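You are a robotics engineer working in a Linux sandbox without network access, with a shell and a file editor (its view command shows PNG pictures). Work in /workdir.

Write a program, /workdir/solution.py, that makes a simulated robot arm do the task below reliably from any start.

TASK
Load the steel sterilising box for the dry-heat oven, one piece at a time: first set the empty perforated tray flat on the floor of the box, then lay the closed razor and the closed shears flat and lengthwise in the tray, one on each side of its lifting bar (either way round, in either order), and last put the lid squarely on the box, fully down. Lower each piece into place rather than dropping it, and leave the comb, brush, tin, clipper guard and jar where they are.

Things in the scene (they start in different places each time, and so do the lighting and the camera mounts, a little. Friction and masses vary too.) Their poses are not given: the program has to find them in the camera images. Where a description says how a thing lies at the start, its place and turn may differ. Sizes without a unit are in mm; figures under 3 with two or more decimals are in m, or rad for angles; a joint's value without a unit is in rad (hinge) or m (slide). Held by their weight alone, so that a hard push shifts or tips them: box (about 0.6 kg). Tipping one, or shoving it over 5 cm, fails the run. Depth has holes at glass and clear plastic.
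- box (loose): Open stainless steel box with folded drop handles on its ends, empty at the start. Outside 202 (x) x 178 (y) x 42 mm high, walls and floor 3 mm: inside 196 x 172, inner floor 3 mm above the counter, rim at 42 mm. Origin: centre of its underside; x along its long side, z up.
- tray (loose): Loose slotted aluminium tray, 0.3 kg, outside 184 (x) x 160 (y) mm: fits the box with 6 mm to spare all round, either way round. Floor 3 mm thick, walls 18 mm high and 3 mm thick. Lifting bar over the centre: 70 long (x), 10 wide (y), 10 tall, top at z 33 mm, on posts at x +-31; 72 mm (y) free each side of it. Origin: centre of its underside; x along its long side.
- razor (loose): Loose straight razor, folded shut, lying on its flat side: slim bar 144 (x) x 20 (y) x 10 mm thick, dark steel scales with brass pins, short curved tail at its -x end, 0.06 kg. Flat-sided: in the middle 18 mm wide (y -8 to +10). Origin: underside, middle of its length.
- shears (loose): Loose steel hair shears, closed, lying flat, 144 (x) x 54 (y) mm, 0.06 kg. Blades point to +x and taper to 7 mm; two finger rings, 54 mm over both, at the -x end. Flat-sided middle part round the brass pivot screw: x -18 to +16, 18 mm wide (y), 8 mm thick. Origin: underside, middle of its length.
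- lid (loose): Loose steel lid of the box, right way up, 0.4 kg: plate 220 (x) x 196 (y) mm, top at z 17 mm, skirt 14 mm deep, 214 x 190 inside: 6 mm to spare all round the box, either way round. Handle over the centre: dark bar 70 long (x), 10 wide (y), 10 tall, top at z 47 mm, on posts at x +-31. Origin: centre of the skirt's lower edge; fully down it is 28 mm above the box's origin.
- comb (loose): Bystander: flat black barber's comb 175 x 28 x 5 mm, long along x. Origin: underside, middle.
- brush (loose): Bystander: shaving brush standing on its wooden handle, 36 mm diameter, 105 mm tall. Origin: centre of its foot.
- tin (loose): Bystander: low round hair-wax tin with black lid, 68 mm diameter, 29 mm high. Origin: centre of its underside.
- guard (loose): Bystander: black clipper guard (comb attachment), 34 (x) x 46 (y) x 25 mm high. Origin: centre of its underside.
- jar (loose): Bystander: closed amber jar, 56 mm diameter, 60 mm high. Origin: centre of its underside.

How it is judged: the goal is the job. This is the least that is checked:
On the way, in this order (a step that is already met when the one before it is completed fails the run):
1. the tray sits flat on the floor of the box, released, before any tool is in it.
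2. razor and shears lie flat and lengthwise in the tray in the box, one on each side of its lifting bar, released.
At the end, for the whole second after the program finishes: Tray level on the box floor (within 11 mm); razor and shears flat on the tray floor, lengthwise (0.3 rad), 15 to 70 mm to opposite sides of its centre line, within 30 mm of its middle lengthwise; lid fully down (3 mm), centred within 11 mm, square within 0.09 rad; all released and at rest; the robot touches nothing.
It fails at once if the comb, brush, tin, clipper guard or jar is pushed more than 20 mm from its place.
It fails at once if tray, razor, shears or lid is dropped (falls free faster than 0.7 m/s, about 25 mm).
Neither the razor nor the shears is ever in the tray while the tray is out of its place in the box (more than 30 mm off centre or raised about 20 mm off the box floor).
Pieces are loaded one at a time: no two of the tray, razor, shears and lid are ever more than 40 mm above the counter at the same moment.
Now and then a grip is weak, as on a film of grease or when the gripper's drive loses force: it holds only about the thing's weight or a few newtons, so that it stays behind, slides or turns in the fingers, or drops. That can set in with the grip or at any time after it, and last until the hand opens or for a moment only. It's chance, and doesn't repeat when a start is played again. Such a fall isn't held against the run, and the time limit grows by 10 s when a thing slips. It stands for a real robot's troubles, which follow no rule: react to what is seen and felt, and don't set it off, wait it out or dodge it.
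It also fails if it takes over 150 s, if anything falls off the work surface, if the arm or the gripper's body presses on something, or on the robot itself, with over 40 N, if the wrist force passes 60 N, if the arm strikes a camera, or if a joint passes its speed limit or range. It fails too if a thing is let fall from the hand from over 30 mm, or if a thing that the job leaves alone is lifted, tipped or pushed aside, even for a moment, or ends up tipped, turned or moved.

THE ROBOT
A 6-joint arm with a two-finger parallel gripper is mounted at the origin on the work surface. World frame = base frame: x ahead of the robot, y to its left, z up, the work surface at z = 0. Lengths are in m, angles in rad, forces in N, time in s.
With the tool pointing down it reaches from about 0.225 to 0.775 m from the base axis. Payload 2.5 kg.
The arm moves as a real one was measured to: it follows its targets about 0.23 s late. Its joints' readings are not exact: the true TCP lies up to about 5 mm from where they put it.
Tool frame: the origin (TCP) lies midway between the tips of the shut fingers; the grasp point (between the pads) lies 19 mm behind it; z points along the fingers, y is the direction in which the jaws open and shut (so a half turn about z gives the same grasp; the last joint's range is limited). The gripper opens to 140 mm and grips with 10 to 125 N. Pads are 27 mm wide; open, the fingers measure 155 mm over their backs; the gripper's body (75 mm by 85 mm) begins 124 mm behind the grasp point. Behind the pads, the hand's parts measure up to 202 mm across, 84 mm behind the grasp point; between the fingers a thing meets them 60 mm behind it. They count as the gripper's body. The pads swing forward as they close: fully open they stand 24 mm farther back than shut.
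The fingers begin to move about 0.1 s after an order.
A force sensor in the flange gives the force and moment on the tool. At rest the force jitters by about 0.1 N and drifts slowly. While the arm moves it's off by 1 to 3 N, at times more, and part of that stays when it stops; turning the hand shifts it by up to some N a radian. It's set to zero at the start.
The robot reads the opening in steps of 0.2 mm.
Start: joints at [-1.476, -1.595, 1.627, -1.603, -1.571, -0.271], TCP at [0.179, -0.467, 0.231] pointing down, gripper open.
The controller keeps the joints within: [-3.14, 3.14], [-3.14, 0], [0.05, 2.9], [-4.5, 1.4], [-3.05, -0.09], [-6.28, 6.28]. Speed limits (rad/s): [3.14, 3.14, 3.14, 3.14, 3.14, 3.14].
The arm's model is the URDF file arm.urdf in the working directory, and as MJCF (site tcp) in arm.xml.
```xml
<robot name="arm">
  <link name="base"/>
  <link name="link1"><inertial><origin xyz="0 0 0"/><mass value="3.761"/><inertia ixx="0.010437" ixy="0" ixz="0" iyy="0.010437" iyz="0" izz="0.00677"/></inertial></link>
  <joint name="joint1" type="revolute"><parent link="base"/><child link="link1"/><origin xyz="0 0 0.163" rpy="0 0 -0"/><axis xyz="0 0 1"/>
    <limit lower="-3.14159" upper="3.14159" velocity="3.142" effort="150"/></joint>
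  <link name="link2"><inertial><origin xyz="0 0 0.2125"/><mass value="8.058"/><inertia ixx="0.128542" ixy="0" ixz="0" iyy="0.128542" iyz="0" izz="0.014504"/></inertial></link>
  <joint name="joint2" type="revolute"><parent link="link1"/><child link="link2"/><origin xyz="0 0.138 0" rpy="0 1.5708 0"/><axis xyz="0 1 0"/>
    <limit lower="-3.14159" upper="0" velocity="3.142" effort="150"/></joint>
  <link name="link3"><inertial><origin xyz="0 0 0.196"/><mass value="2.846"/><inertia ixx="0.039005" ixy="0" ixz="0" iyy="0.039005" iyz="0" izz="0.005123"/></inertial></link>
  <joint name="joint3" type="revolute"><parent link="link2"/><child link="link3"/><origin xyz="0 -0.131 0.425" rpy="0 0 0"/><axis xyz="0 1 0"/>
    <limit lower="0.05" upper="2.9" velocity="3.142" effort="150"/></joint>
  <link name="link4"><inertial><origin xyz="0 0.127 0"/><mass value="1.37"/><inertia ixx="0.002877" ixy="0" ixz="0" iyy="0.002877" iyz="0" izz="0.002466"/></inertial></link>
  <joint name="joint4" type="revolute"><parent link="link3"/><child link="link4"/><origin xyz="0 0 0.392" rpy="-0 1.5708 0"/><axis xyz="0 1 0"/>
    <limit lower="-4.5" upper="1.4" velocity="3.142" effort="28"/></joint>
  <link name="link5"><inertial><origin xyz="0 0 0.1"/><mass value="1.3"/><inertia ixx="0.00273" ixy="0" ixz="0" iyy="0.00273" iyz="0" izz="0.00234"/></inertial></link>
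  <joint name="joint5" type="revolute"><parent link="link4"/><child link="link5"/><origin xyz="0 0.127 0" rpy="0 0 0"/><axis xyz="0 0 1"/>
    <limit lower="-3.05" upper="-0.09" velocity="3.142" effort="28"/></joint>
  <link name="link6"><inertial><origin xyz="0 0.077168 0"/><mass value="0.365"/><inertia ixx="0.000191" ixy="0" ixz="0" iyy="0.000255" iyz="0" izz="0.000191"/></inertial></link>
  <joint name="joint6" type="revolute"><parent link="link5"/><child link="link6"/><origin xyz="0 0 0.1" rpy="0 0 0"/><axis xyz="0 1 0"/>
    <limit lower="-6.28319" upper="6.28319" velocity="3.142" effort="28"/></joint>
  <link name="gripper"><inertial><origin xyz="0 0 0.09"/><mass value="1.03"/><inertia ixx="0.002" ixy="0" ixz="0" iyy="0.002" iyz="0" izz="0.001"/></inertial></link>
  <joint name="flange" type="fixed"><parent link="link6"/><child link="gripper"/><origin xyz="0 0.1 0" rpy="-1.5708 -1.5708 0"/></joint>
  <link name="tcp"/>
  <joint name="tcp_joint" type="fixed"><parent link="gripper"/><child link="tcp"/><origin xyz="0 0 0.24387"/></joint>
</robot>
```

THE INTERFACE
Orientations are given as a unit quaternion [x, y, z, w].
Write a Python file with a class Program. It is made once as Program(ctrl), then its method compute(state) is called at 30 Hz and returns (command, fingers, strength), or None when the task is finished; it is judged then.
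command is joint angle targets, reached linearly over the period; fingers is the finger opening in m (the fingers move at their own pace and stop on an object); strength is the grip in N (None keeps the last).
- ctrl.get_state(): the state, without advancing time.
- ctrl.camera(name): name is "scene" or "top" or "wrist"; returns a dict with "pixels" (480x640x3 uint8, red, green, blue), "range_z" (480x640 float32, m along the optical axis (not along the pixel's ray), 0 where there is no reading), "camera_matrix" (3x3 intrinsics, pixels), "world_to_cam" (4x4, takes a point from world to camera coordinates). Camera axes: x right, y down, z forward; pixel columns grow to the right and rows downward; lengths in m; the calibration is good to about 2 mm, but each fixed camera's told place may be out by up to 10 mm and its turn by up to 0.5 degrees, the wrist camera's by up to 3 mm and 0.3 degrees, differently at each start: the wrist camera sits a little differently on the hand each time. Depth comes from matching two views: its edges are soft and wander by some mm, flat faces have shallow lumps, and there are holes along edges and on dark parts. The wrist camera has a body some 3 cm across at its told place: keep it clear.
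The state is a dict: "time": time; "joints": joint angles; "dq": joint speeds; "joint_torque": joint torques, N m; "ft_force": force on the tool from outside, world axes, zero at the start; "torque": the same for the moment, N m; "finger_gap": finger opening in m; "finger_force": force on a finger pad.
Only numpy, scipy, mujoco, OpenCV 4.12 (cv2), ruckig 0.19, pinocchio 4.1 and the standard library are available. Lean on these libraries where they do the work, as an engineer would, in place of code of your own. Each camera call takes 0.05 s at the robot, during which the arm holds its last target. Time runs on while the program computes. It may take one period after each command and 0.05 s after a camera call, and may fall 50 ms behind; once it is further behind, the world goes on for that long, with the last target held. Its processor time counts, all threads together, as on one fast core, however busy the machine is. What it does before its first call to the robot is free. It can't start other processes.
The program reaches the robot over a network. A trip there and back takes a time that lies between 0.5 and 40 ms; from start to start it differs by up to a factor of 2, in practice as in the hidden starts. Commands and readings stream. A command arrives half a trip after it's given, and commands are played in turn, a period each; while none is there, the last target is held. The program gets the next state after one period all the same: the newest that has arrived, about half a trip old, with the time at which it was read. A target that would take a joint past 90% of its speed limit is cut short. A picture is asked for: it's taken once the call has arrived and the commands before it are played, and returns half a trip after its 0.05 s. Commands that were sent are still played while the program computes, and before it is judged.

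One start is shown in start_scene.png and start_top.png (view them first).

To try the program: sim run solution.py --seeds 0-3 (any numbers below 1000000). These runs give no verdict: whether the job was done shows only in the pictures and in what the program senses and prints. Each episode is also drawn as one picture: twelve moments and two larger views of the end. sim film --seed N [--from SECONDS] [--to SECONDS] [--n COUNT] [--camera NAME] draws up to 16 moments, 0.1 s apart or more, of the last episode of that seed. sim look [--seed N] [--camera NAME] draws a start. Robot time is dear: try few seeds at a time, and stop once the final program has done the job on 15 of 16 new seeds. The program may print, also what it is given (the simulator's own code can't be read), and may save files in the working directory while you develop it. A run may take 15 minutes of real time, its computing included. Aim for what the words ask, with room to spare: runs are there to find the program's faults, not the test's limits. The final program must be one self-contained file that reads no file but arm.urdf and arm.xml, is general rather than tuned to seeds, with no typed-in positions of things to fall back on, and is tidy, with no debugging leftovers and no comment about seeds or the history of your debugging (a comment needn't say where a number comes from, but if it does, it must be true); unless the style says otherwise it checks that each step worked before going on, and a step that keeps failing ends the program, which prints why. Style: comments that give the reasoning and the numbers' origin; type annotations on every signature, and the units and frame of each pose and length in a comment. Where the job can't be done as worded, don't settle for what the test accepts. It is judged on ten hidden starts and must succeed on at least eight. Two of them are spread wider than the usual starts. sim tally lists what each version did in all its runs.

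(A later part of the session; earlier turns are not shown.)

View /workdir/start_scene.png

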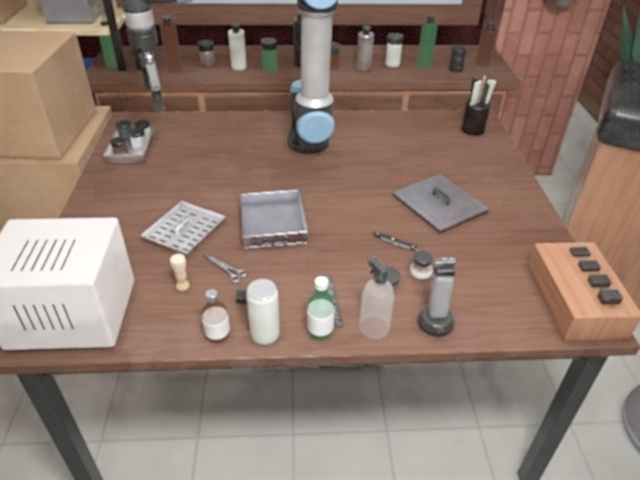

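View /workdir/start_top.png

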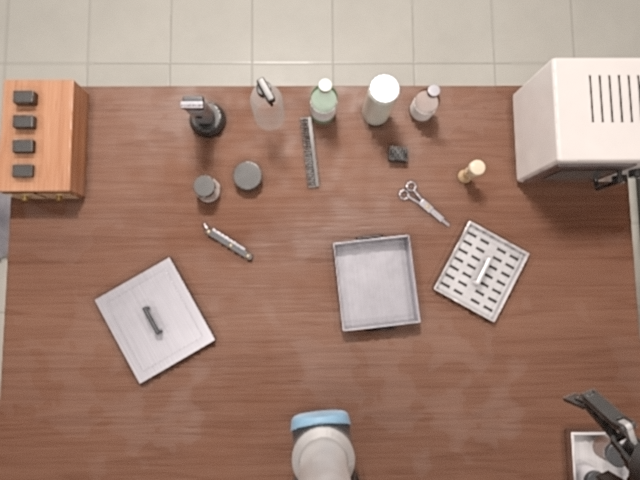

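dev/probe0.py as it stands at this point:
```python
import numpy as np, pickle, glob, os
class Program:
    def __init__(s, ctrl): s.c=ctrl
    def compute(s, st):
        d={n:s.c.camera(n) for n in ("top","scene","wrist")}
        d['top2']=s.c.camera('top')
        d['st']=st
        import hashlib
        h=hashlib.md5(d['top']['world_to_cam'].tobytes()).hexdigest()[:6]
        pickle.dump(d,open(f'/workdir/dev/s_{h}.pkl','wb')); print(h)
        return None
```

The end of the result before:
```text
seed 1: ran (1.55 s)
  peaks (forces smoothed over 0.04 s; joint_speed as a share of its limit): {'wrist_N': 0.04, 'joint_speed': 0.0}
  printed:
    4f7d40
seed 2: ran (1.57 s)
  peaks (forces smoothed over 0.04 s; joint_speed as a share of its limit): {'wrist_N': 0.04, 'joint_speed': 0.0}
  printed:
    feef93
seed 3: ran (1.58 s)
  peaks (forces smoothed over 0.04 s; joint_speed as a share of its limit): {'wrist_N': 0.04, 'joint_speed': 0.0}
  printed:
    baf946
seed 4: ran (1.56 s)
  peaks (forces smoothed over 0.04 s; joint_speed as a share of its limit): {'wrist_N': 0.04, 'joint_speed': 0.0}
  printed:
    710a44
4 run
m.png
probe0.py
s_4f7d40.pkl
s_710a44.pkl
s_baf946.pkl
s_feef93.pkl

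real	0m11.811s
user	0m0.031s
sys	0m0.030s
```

```bash
cd /workdir; cat > dev/u.py <<'E'
import numpy as np, cv2, pickle, mujoco
np.set_printoptions(precision=4,suppress=True,linewidth=150)
m=mujoco.MjModel.from_xml_path('/workdir/arm.xml'); dd=mujoco.MjData(m)
def fk(q):
    dd.qpos[:]=q; mujoco.mj_kinematics(m,dd); T=np.eye(4); T[:3,:3]=dd.site_xmat[0].reshape(3,3); T[:3,3]=dd.site_xpos[0]; return T
def cloud(c):
    K=c['camera_matrix'];z=c['range_z'];v,u=np.mgrid[:480,:640]
    P=np.stack([(u-K[0,2])/K[0,0]*z,(v-K[1,2])/K[1,1]*z,z],-1); T=np.linalg.inv(c['world_to_cam'])
    return P@T[:3,:3].T+T[:3,3]
def hm(c,lo=-0.015,hi=0.06):
    P=cloud(c); im=cv2.applyColorMap(np.clip((P[...,2]-lo)/(hi-lo)*255,0,255).astype(np.uint8),cv2.COLORMAP_TURBO); im[c['range_z']==0]=0; return im
E
cat > dev/a.py <<'E'
from u import *
rows=[]
for h in ['4f7d40','feef93']:
    d=pickle.load(open(f's_{h}.pkl','rb'))
    for n in ['top','scene','wrist']:
        print(n,d[n]['camera_matrix'].ravel()); print(np.linalg.inv(d[n]['world_to_cam']))
    T=fk(d['st']['joints']);print(T); print('cam in tcp',np.linalg.inv(T)@np.linalg.inv(d['wrist']['world_to_cam'])); print(d['st'])
    rows.append(np.hstack([hm(d[n]) for n in ['top','top2','wrist']]))
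cv2.imwrite('m.png',np.vstack(rows))
E
cd dev; python a.py
```

View /workdir/dev/m.png

```text
top [500.4872   0.     313.858    0.     500.4872 236.0335   0.       0.       1.    ]
[[-0.0199 -0.9926  0.1201  0.4423]
 [-0.9998  0.0205  0.0034  0.0386]
 [-0.0058 -0.12   -0.9928  1.1892]
 [ 0.      0.      0.      1.    ]]
scene [552.2585   0.     321.0157   0.     552.2585 235.8471   0.       0.       1.    ]
[[ 0.1179  0.6328 -0.7653  1.7305]
 [ 0.993  -0.0676  0.0971 -0.0983]
 [ 0.0097 -0.7713 -0.6363  0.9783]
 [ 0.      0.      0.      1.    ]]
wrist [482.1641   0.     330.0535   0.     482.1641 240.0734   0.       0.       1.    ]
[[-0.9338 -0.3507 -0.0702  0.1918]
 [-0.3577  0.9159  0.1823 -0.5315]
 [ 0.0004  0.1953 -0.9807  0.4558]
 [ 0.      0.      0.      1.    ]]
[[ 0.3577 -0.9338 -0.      0.1789]
 [-0.9338 -0.3577  0.     -0.4669]
 [-0.      0.     -1.      0.2312]
 [ 0.      0.      0.      1.    ]]
cam in tcp [[-0.     -0.9807 -0.1953  0.065 ]
 [ 1.     -0.0001  0.0004  0.0111]
 [-0.0004 -0.1953  0.9807 -0.2246]
 [ 0.      0.      0.      1.    ]]
{'time': 0.0, 'joints': array([-1.4763, -1.5945,  1.6272, -1.6035, -1.5708, -0.2713]), 'dq': array([-0.0001,  0.0004, -0.0017,  0.0003,  0.0018,  0.0014]), 'joint_torque': array([  0.0087, -22.8166, -23.688 ,  -2.6334,   0.0055,   0.0078]), 'ft_force': array([0., 0., 0.]), 'torque': array([0.0077, 0.0051, 0.0029]), 'finger_force': 0.0, 'finger_gap': 0.140024}
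top [500.4872   0.     313.858    0.     500.4872 236.0335   0.       0.       1.    ]
[[ 0.0139 -0.993   0.1172  0.4572]
 [-0.9996 -0.0168 -0.0236  0.0537]
 [ 0.0254 -0.1168 -0.9928  1.1989]
 [ 0.      0.      0.      1.    ]]
scene [552.2585   0.     321.0157   0.     552.2585 235.8471   0.       0.       1.    ]
[[ 0.097   0.6416 -0.7609  1.744 ]
 [ 0.9952 -0.0734  0.065  -0.0687]
 [-0.0141 -0.7635 -0.6456  1.0023]
 [ 0.      0.      0.      1.    ]]
wrist [482.1641   0.     330.0535   0.     482.1641 240.0734   0.       0.       1.    ]
[[-0.9338 -0.3507 -0.0702  0.1918]
 [-0.3577  0.9159  0.1823 -0.5315]
 [ 0.0004  0.1953 -0.9807  0.4558]
 [ 0.      0.      0.      1.    ]]
[[ 0.3577 -0.9338 -0.      0.1789]
 [-0.9338 -0.3577  0.     -0.4669]
 [-0.      0.     -1.      0.2312]
 [ 0.      0.      0.      1.    ]]
cam in tcp [[-0.     -0.9807 -0.1953  0.065 ]
 [ 1.     -0.0001  0.0004  0.0111]
 [-0.0004 -0.1953  0.9807 -0.2246]
 [ 0.      0.      0.      1.    ]]
{'time': 0.0, 'joints': array([-1.4763, -1.5945,  1.6272, -1.6035, -1.5708, -0.2713]), 'dq': array([-0.0004, -0.0007,  0.0008,  0.001 ,  0.0009, -0.0014]), 'joint_torque': array([  0.0069, -22.8239, -23.6925,  -2.6348,  -0.0029,  -0.0059]), 'ft_force': array([0., 0., 0.]), 'torque': array([-0.0001,  0.0011,  0.0008]), 'finger_force': 0.0, 'finger_gap': 0.140024}
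```

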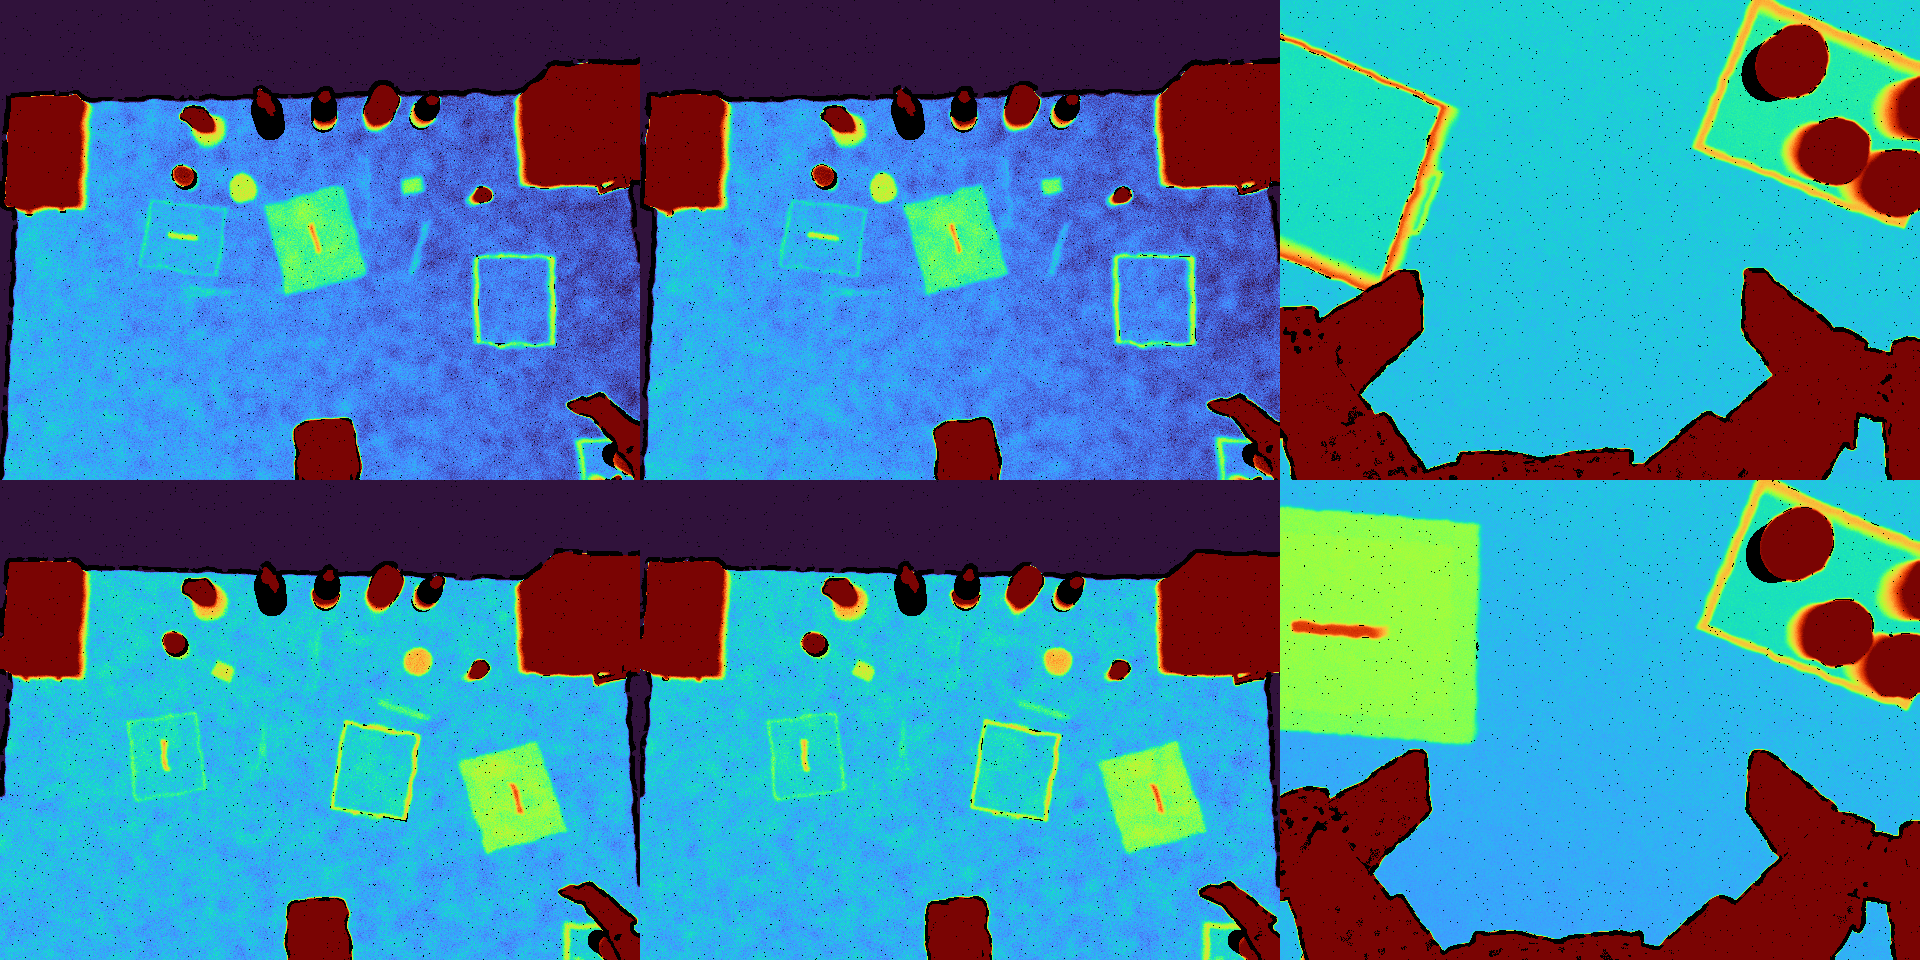

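```bash
cd /workdir/dev; cat > b.py <<'E'
from u import *
d=pickle.load(open('s_4f7d40.pkl','rb'));P=cloud(d['top'])
for n,(u,v) in dict(tray=(184,237),lid=(316,238),box=(515,300),razor=(421,247),shears=(210,293),comb=(365,190),b1=(385,95),b2=(265,97),b3=(195,112),b4=(325,94),oven=(560,150),oc=(565,165),rack=(70,190),caddy=(582,442),brush=(482,195)).items(): print(n,P[v,u])
E
python b.py
cat > probe1.py <<'E'
import numpy as np, pickle, mujoco, ruckig
from scipy.spatial.transform import Rotation as Rot
m=mujoco.MjModel.from_xml_path('arm.xml'); dd=mujoco.MjData(m)
def fk(q):
    dd.qpos[:]=q; mujoco.mj_kinematics(m,dd); return dd.site_xpos[0].copy(), dd.site_xmat[0].reshape(3,3).copy()
def ik(p,q):
    R=Rot.from_euler('z',p[3]).as_matrix()@np.diag([1,-1,-1.]); q=q.copy(); J=np.zeros((6,6))
    for i in range(4):
        x,r=fk(q); mujoco.mj_comPos(m,dd); mujoco.mj_jacSite(m,dd,J[:3],J[3:],0)
        q+=np.linalg.solve(J,np.r_[p[:3]-x,Rot.from_matrix(R@r.T).as_rotvec()])
    return q
class Program:
    def __init__(s, ctrl): s.c=ctrl; s.g=s.run(); s.log=[]; s.im={}; s.f=0.14; s.F=40
    def compute(s, st):
        s.st=st
        try: next(s.g)
        except StopIteration:
            pickle.dump((s.log,s.im),open('/workdir/dev/p1.pkl','wb')); return None
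        s.log.append((st,s.p.copy(),s.f))
        return s.q,s.f,s.F
    def move(s,p,v=0.4):
        i=ruckig.InputParameter(4); i.current_position=s.p; i.target_position=p; i.max_velocity=[v]*3+[1.8]; i.max_acceleration=[1]*3+[4]; i.max_jerk=[6]*3+[20]; i.synchronization=ruckig.Synchronization.Phase
        t=ruckig.Trajectory(4); ruckig.Ruckig(4).calculate(i,t)
        for k in np.arange(1,t.duration*30+1):
            s.p=np.array(t.at_time(min(k/30,t.duration))[0]); s.q=ik(s.p,s.q); yield
    def wait(s,t):
        for i in range(int(t*30)): yield
    def snap(s,n):
        yield from s.wait(0.7); s.im[n]=(s.c.camera('wrist'),s.st)
    def run(s):
        s.q=s.st['joints'].copy(); x,r=fk(s.q); s.p=np.r_[x,np.arctan2(r[1,0],r[0,0])]
        s.f=0.04
        for n,p in dict(box=[.33,-.43,.15,0],box180=[.33,-.43,.15,-np.pi],razor=[.53,-.21,.15,0],razorlow=[.55,-.21,.06,-.3],lid=[.55,.03,.15,0],tray=[.55,.34,.15,0],shears=[.43,.28,.12,0],shearslow=[.44,.28,.06,-1.57]).items():
            yield from s.move(p); yield from s.snap(n)
        yield from s.move([.33,.1,.1,0]); yield from s.move([.33,.1,.012,0]); yield from s.snap('pre')
        f0=s.st['ft_force'].copy()
        while s.st['ft_force'][2]-f0[2]<2 and s.p[2]>-0.012:
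            s.p[2]-=0.008/30; s.q=ik(s.p,s.q); yield
        s.p[2]=fk(s.st['joints'])[0][2]+0.001; s.q=ik(s.p,s.q)
        yield from s.snap('touch')
        yield from s.move([.33,.1,.1,0]); s.f=0; yield from s.snap('shut'); s.f=.14;  yield from s.wait(.6); yield from s.snap('open')
E
cd ..; sim run dev/probe1.py --seeds 1
```

```text
tray [0.5866 0.3463 0.0285]
lid [0.5768 0.0377 0.038 ]
box [ 0.4248 -0.4284 -0.0031]
razor [ 0.555  -0.2134 -0.0056]
shears [0.4554 0.2887 0.01  ]
comb [ 0.6956 -0.0832  0.0004]
b1 [ 0.874  -0.1185  0.1453]
b2 [0.855  0.1375 0.1943]
b3 [0.8355 0.2886 0.1693]
b4 [0.8695 0.0123 0.1685]
oven [ 0.7247 -0.456   0.2087]
oc [ 0.6952 -0.4666  0.2028]
rack [0.6926 0.5919 0.0807]
caddy [ 0.1077 -0.5474  0.0199]
brush [ 0.6583 -0.3321  0.0967]
seed 1: ran (27.75 s)
  peaks (forces smoothed over 0.04 s; joint_speed as a share of its limit): {'wrist_N': 39.82, 'joint_speed': 0.7}
seed 1 drawn, picture: /workdir/pics/film_5_1.png
1 run
```

```bash
cd /workdir/dev; cat > c.py <<'E'
from u import *
log,im=pickle.load(open('p1.pkl','rb'))
ns=['box','razor','lid','tray','shears','shearslow']
cv2.imwrite('m.png',np.vstack([np.hstack([im[n][0]['pixels'][...,::-1] for n in ns[k:k+3]]) if j==0 else np.hstack([hm(im[n][0],-.005,.05) for n in ns[k:k+3]]) for k in (0,3) for j in (0,1)]))
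ns=['touch','shut','open']
cv2.imwrite('m2.png',np.vstack([np.hstack([im[n][0]['pixels'][...,::-1] for n in ns]),np.hstack([hm(im[n][0],-.005,.2) for n in ns])]))
t0=im['pre'][1]['time']
for st,p,f in log:
    if t0+.6<st['time']<im['touch'][1]['time']+.2: print(round(st['time'],3),round(p[2]*1e3,2),round(fk(st['joints'])[2,3]*1e3,2),st['ft_force'],st['finger_gap'])
for n,(c,st) in im.items():
    T=fk(st['joints']); P=cloud(c); k=(c['range_z']>0)&(abs(P[...,2])<.008); Q=P[k]
    for i in range(5):
        A=np.c_[Q[:,:2]-T[:2,3],np.ones(len(Q))]; co=np.linalg.lstsq(A,Q[:,2],rcond=None)[0]; r=Q[:,2]-A@co; Q=Q[abs(r)<2*r.std()]
    print(n,T[:3,3],co*1e3,r.std()*1e3,st['ft_force'],st['torque'],(np.linalg.inv(T)@np.linalg.inv(c['world_to_cam']))[:3,3])
E
python c.py
```

View /workdir/dev/m.png

View /workdir/dev/m2.png

```text
21.658 7.2 9.31 [2.7173 8.212  0.3872] 0.039928
21.692 6.93 9.05 [2.622  8.4446 0.6316] 0.039928
21.725 6.67 8.79 [2.4424 7.6679 0.687 ] 0.039928
21.758 6.4 8.53 [2.6787 8.3116 0.6048] 0.039928
21.792 6.13 8.26 [3.0979 8.535  0.2108] 0.039928
21.825 5.87 8.0 [2.9053 8.3234 0.6224] 0.039928
21.858 5.6 7.73 [2.6216 8.4788 0.7477] 0.039928
21.892 5.33 7.46 [2.5681 7.9575 0.2149] 0.039928
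21.925 5.07 7.2 [2.5434 7.8266 0.0434] 0.039928
21.958 4.8 6.93 [2.5782 8.046  0.1381] 0.039928
21.992 4.53 6.67 [2.569  7.9275 0.322 ] 0.039928
22.025 4.27 6.4 [2.5287 8.0398 0.2932] 0.039928
22.058 4.0 6.13 [ 2.6135  8.0342 -0.0455] 0.039928
22.092 3.73 5.87 [2.7865 8.2513 0.3021] 0.039928
22.125 3.47 5.6 [2.6864 8.1053 0.0359] 0.039928
22.158 3.2 5.33 [2.9045 8.1952 0.1819] 0.039928
22.192 2.93 5.07 [2.8963 8.2695 0.2569] 0.039928
22.225 2.67 4.8 [3.1598 7.8339 0.4156] 0.039928
22.258 2.4 4.53 [3.1518 8.3879 0.2892] 0.039928
22.292 2.13 4.27 [2.9812 7.9768 0.5379] 0.039928
22.325 1.87 4.0 [ 2.7537  8.3156 -0.1221] 0.039928
22.358 1.6 3.73 [2.8454 8.0291 0.5332] 0.039928
22.392 1.33 3.47 [2.9457 8.1152 0.4441] 0.039928
22.425 1.07 3.2 [ 2.8643  8.0683 -0.0235] 0.039928
22.458 0.8 2.93 [2.9834 7.7923 0.3276] 0.039928
22.492 0.53 2.67 [2.7726 8.0261 0.8139] 0.039928
22.525 0.27 2.4 [2.531  7.7723 0.5924] 0.039928
22.558 0.0 2.13 [3.0698 7.8274 0.7374] 0.039928
22.592 -0.27 1.87 [2.8136 8.3775 0.8245] 0.039928
22.625 -0.53 1.6 [2.2968 7.99   0.5298] 0.039928
22.658 -0.8 1.34 [2.7876 8.1389 0.5842] 0.039928
22.692 -1.07 1.07 [2.9753 7.9258 0.6686] 0.039928
22.725 1.89 0.89 [-5.1145  8.5182 20.0316] 0.039928
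22.758 1.89 0.83 [-11.0897   8.5369  32.6047] 0.040112
22.792 1.89 0.78 [-15.7972   8.913   43.1087] 0.040112
22.825 1.89 0.82 [-13.6775   8.7253  36.3314] 0.040112
22.858 1.89 0.89 [-8.0779  8.6712 22.881 ] 0.040112
22.892 1.89 0.96 [-2.8703  8.6549 11.2063] 0.040112
22.925 1.89 1.02 [1.2138 8.0218 2.9473] 0.039928
22.958 1.89 1.11 [2.7328 8.4384 0.5631] 0.039928
22.992 1.89 1.24 [2.9395 8.2948 0.3613] 0.039928
23.025 1.89 1.36 [2.5758 8.216  0.4993] 0.039928
23.058 1.89 1.47 [2.5797 8.4664 0.3201] 0.039928
23.092 1.89 1.56 [2.6089 8.4306 0.2122] 0.039928
23.125 1.89 1.63 [2.6007 8.3052 0.3941] 0.039928
23.158 1.89 1.7 [2.9259 8.0589 0.566 ] 0.039928
23.192 1.89 1.75 [2.7704 8.3468 0.3075] 0.039928
23.225 1.89 1.78 [2.9828 8.2878 0.2632] 0.039928
23.258 1.89 1.81 [3.1299 8.2744 0.1239] 0.039928
23.292 1.89 1.83 [2.9834 8.2237 0.3716] 0.039928
23.325 1.89 1.84 [2.536  8.2584 0.1524] 0.039928
23.358 1.89 1.85 [2.7738 8.6892 0.2569] 0.039928
23.392 1.89 1.86 [2.8112 8.1701 0.2958] 0.039928
23.425 1.93 1.87 [2.6878 8.3943 0.4641] 0.039928
23.525 2.19 1.88 [2.7224 8.2952 0.5732] 0.039928
23.558 2.89 1.88 [2.6971 8.3535 0.3546] 0.039928
23.592 4.26 1.89 [2.7251 8.3673 0.382 ] 0.039928
box [ 0.33 -0.43  0.15] [ 2.8305 -4.7378  5.6802] 0.6025226976761432 [2.6255 8.0128 0.2086] [ 0.0424 -0.021   0.1328] [ 0.065   0.011  -0.2246]
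box180 [ 0.33 -0.43  0.15] [ 3.608  -6.0409  5.6327] 0.5987068884090896 [-11.7395   3.8437   0.5857] [ 0.0248  0.0669 -0.0052] [ 0.065   0.0111 -0.2246]
razor [ 0.53 -0.21  0.15] [ 5.2396 -2.2017  5.8658] 0.610425835500383 [2.8942 7.6264 0.0578] [ 0.044  -0.0215  0.1423] [ 0.065   0.0111 -0.2246]
razorlow [ 0.55 -0.21  0.06] [ 5.5701 -1.8415  5.6183] 0.5561987861535604 [2.7613 5.7272 0.2666] [ 0.0309 -0.0294  0.1045] [ 0.065   0.0111 -0.2246]
lid [0.55   0.0299 0.15  ] [6.0679 0.3445 5.7422] 0.6066011658735952 [ 2.8335  7.6045 -0.0639] [ 0.0576 -0.02    0.1337] [ 0.065   0.011  -0.2246]
tray [0.55 0.34 0.15] [4.7928 3.3545 6.2642] 0.5585418182469899 [ 3.2682  7.7327 -0.1326] [ 0.0516 -0.0237  0.1502] [ 0.065   0.0111 -0.2246]
shears [0.4301 0.28   0.12  ] [5.2898 3.507  5.3959] 0.5868473082956316 [ 2.8796  8.1237 -0.0898] [ 0.0559 -0.0221  0.1515] [ 0.0649  0.0111 -0.2246]
shearslow [0.44 0.28 0.06] [6.6644 3.4199 5.1861] 0.5491089488551212 [-2.3521 -0.4935  0.2249] [ 0.0083  0.0026 -0.0302] [ 0.065   0.0111 -0.2246]
pre [0.33  0.1   0.012] [5.4876 1.0089 3.9813] 0.5177518461887554 [2.4853 7.9641 0.2807] [ 0.0459 -0.0368  0.1489] [ 0.065   0.0111 -0.2246]
touch [0.33   0.1    0.0019] [5.4225 0.9527 3.9374] 0.513233145293709 [2.6878 8.3943 0.4641] [ 0.0555 -0.0262  0.1455] [ 0.065   0.0111 -0.2246]
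shut [0.33 0.1  0.1 ] [5.5246 1.0039 4.3854] 0.5667602599643202 [3.0417 8.1973 0.0432] [ 0.0525 -0.0264  0.1322] [ 0.065   0.0111 -0.2246]
open [0.33 0.1  0.1 ] [5.4103 1.0529 4.3983] 0.5650892140658961 [2.7443 8.2335 0.1537] [ 0.0616 -0.0216  0.1492] [ 0.065   0.0111 -0.2246]
```

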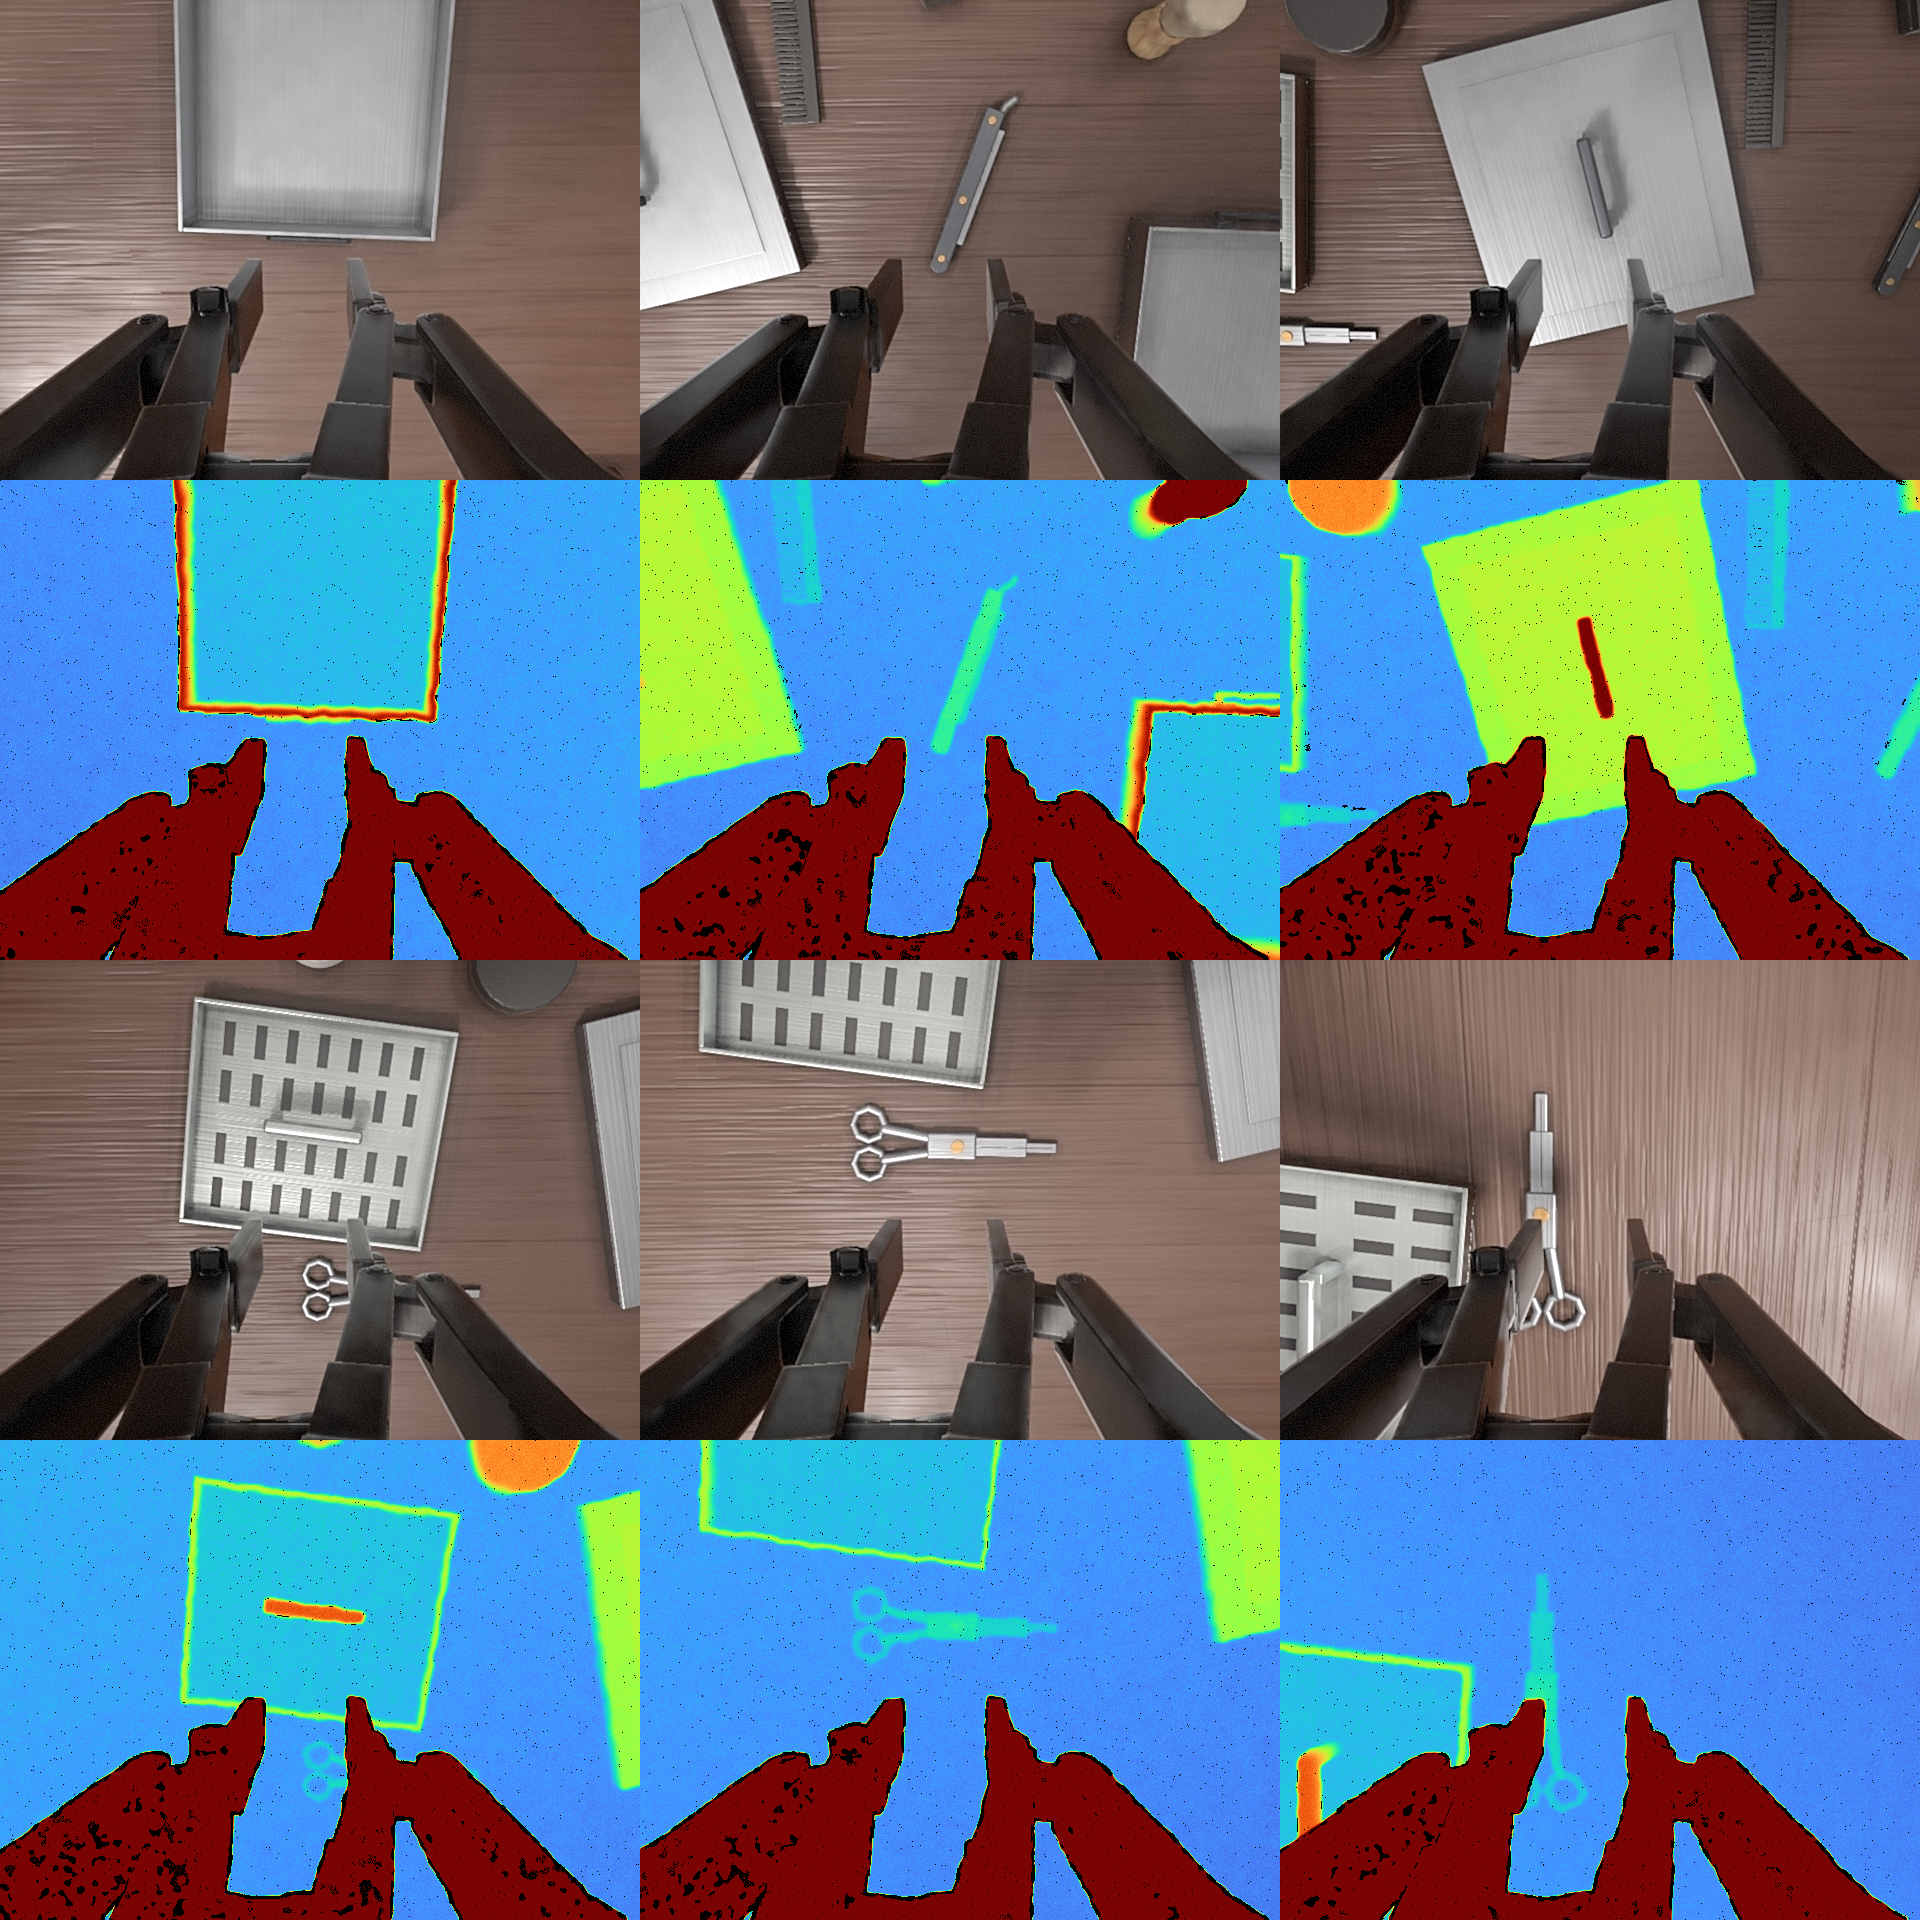

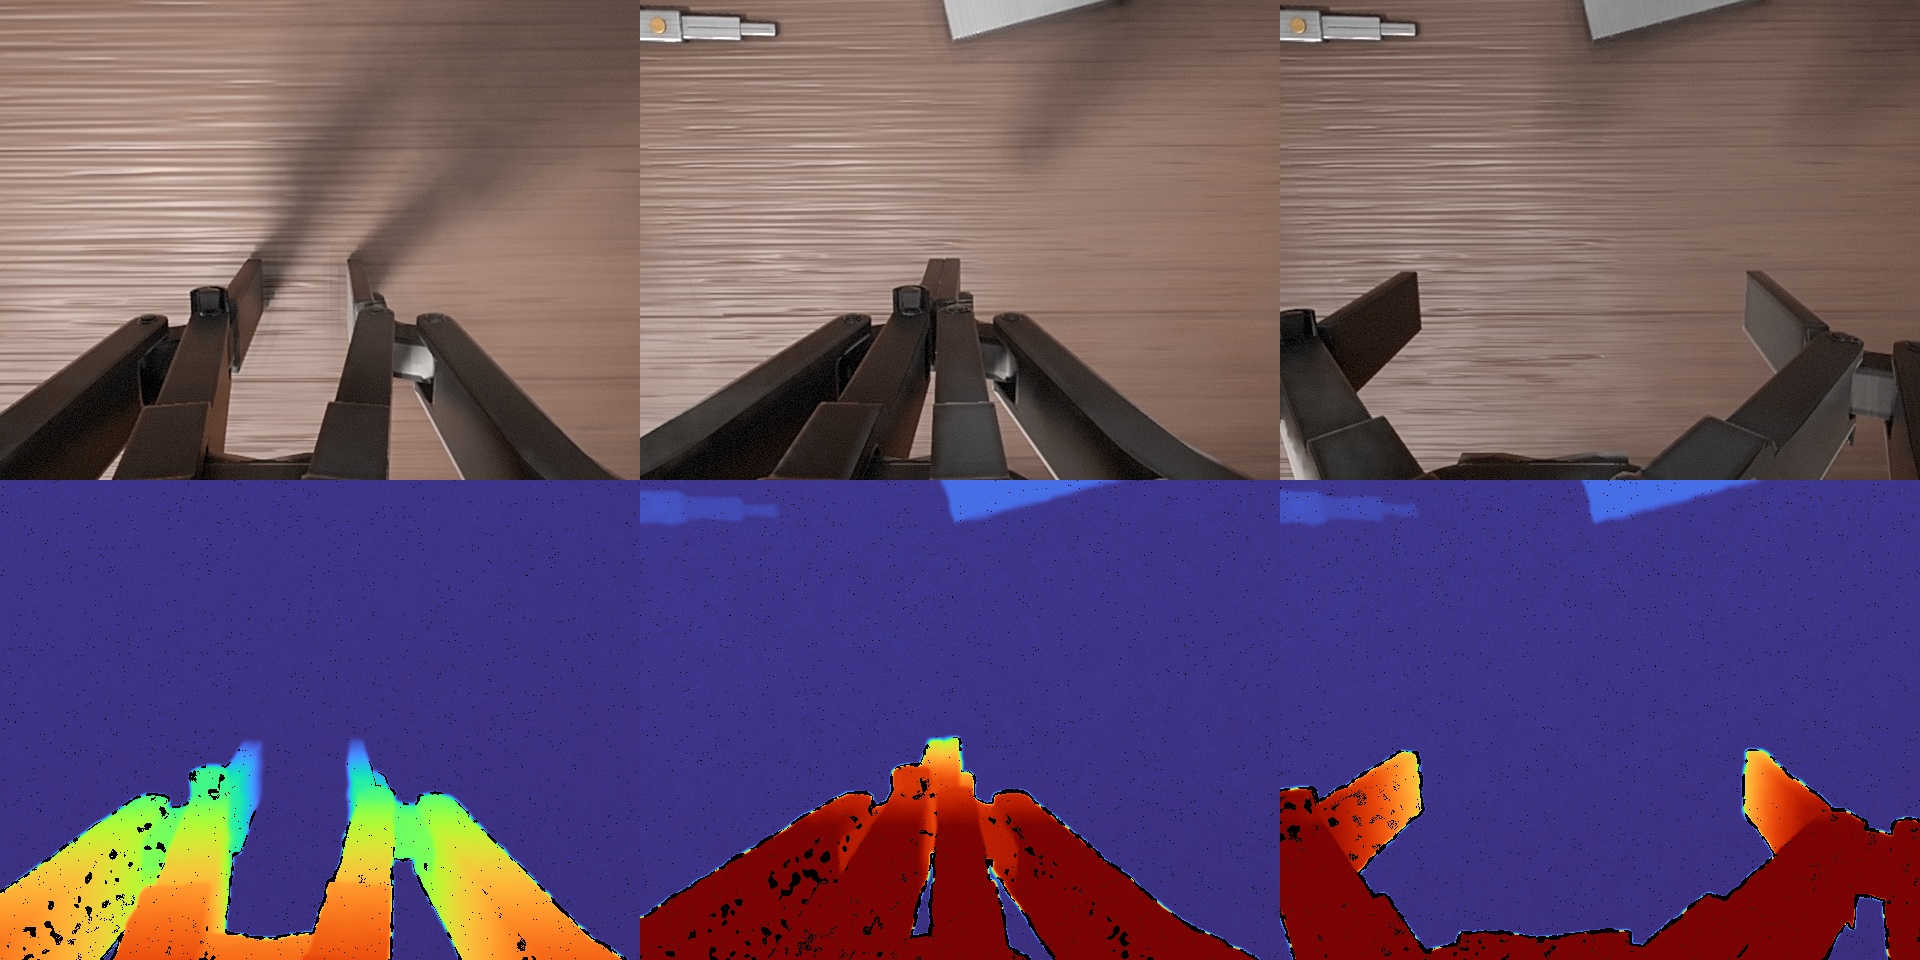

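```bash
cd /workdir; sim run dev/probe0.py --seeds 5-14 | grep -v -e peaks -e printed | paste -s; cd dev; cat > d.py <<'E'
from u import *
log,im=pickle.load(open('p1.pkl','rb'))
def ortho(c,a,b,zt):
    K=c['camera_matrix'];T=np.linalg.inv(c['world_to_cam'])
    def bp(u):
        d=T[:3,:3]@np.linalg.inv(K)@[u[0],u[1],1]; return T[:3,3]+d*(zt-T[2,3])/d[2]
    o=bp(a); e=bp(b)-o; e/=np.linalg.norm(e); n=np.cross([0,0,1],e)
    y,x=np.mgrid[40:-40:-1/8,-90:90:1/8]*1e-3
    P=o+x[...,None]*e+y[...,None]*n; Q=(P@c['world_to_cam'][:3,:3].T+c['world_to_cam'][:3,3])@K.T; uv=(Q[...,:2]/Q[...,2:]).astype('f4')
    I=cv2.remap(c['pixels'][...,::-1].copy(),uv,None,cv2.INTER_CUBIC); H=cv2.remap(cloud(c)[...,2].astype('f4'),uv,None,cv2.INTER_NEAREST)
    H=H-np.median(H)
    print([(xx,round(float(np.median(H[312:328,720+xx*8-8:720+xx*8+8]))*1e3,1)) for xx in range(-75,80,5)])
    for k in range(-90,90,10): cv2.line(I,(720+k*8,0),(720+k*8,640),(0,255,0),1); cv2.putText(I,str(k),(722+k*8,12),0,.45,(255,255,255))
    for k in range(-40,40,10): cv2.line(I,(0,320-k*8),(1440,320-k*8),(0,255,0),1); cv2.putText(I,str(k),(2,318-k*8),0,.45,(255,255,255))
    return I
cv2.imwrite('m.png',np.vstack([ortho(im['razor'][0],(322.5,200),(301,258),.016),ortho(im['shears'][0],(318,186),(415,187),.012)]))
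for n in ['pre','shut','open']:
    c,st=im[n]; T=np.linalg.inv(fk(st['joints'])); P=cloud(c)[c['range_z']>0]@T[:3,:3].T+T[:3,3]
    print(n,[(h,np.round(np.percentile(abs(Q[:,1]),[1,99])*1e3).tolist(),round(np.percentile(Q[:,0],98)*1e3)) for h in range(0,150,10) if len(Q:=P[(-P[:,2]>h*1e-3)&(-P[:,2]<h*1e-3+.01)])>30])
print([(round(st['time'],2),round(st['finger_gap'],3)) for st,p,f in log[:40:2]])
E
python d.py
```

View /workdir/dev/m.png

```text
seed 5: ran (1.55 s)	    706af0	seed 6: ran (1.55 s)	    d88815	seed 7: ran (1.57 s)	    5919ff	seed 8: ran (1.55 s)	    bef24a	seed 9: ran (1.54 s)	    3179ce	seed 10: ran (1.57 s)	    3cb89b	seed 11: ran (1.57 s)	    bf8c84	seed 12: ran (1.55 s)	    bcbeaf	seed 13: ran (1.57 s)	    fed970	seed 14: ran (1.56 s)	    cc5155	10 run
[(-75, 0.3), (-70, 2.3), (-65, 9.8), (-60, 9.9), (-55, 10.4), (-50, 10.2), (-45, 9.5), (-40, 9.8), (-35, 8.9), (-30, 9.6), (-25, 9.2), (-20, 10.1), (-15, 9.9), (-10, 9.6), (-5, 9.4), (0, 9.6), (5, 9.0), (10, 9.1), (15, 9.4), (20, 9.6), (25, 9.6), (30, 10.1), (35, 9.2), (40, 9.1), (45, 9.6), (50, 9.6), (55, 9.9), (60, 2.6), (65, -0.6), (70, -0.5), (75, 0.0)]
[(-75, -0.2), (-70, 0.0), (-65, 0.9), (-60, 3.7), (-55, 0.8), (-50, -0.1), (-45, -0.4), (-40, 0.1), (-35, 0.0), (-30, -0.3), (-25, 0.5), (-20, 7.5), (-15, 8.0), (-10, 7.8), (-5, 8.9), (0, 9.2), (5, 8.0), (10, 7.5), (15, 5.8), (20, 5.7), (25, 6.2), (30, 5.9), (35, 5.6), (40, 5.3), (45, 6.0), (50, 4.8), (55, 4.4), (60, 5.0), (65, 4.7), (70, 0.2), (75, -1.1)]
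pre [(0, [3.0, 155.0], 13), (10, [5.0, 143.0], 13), (20, [7.0, 132.0], 13), (30, [13.0, 114.0], 13), (40, [19.0, 75.0], 12), (50, [19.0, 68.0], 13), (60, [19.0, 66.0], 17), (70, [19.0, 61.0], 18), (80, [20.0, 53.0], 12), (90, [18.0, 60.0], 12), (100, [16.0, 58.0], 11), (110, [15.0, 58.0], 11), (120, [14.0, 58.0], 12), (130, [10.0, 56.0], 15), (140, [1.0, 56.0], 16)]
shut [(0, [0.0, 115.0], 12), (10, [0.0, 140.0], 13), (20, [0.0, 125.0], 13), (30, [0.0, 102.0], 13), (40, [0.0, 87.0], 13), (50, [0.0, 80.0], 15), (60, [0.0, 79.0], 17), (70, [0.0, 48.0], 18), (80, [1.0, 40.0], 12), (90, [2.0, 47.0], 11), (100, [3.0, 50.0], 12), (110, [3.0, 50.0], 11), (120, [4.0, 50.0], 11), (130, [5.0, 52.0], 15), (140, [1.0, 52.0], 16)]
open [(0, [74.0, 153.0], 7), (10, [47.0, 136.0], 10), (20, [69.0, 135.0], 12), (30, [68.0, 93.0], 13), (40, [68.0, 86.0], 13), (50, [68.0, 104.0], 13), (60, [68.0, 102.0], 12), (70, [68.0, 102.0], 13), (80, [66.0, 98.0], 13), (90, [61.0, 95.0], 18), (100, [53.0, 92.0], 12), (110, [35.0, 87.0], 12), (120, [24.0, 81.0], 12), (130, [12.0, 75.0], 12), (140, [1.0, 69.0], 16)]
[(0.0, 0.14), (0.07, 0.14), (0.13, 0.136), (0.2, 0.12), (0.27, 0.103), (0.33, 0.086), (0.4, 0.07), (0.47, 0.053), (0.53, 0.04), (0.6, 0.04), (0.67, 0.04), (0.73, 0.04), (0.8, 0.04), (0.87, 0.04), (0.93, 0.04), (1.0, 0.04), (1.07, 0.04), (1.13, 0.04), (1.2, 0.04), (1.27, 0.04)]
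```

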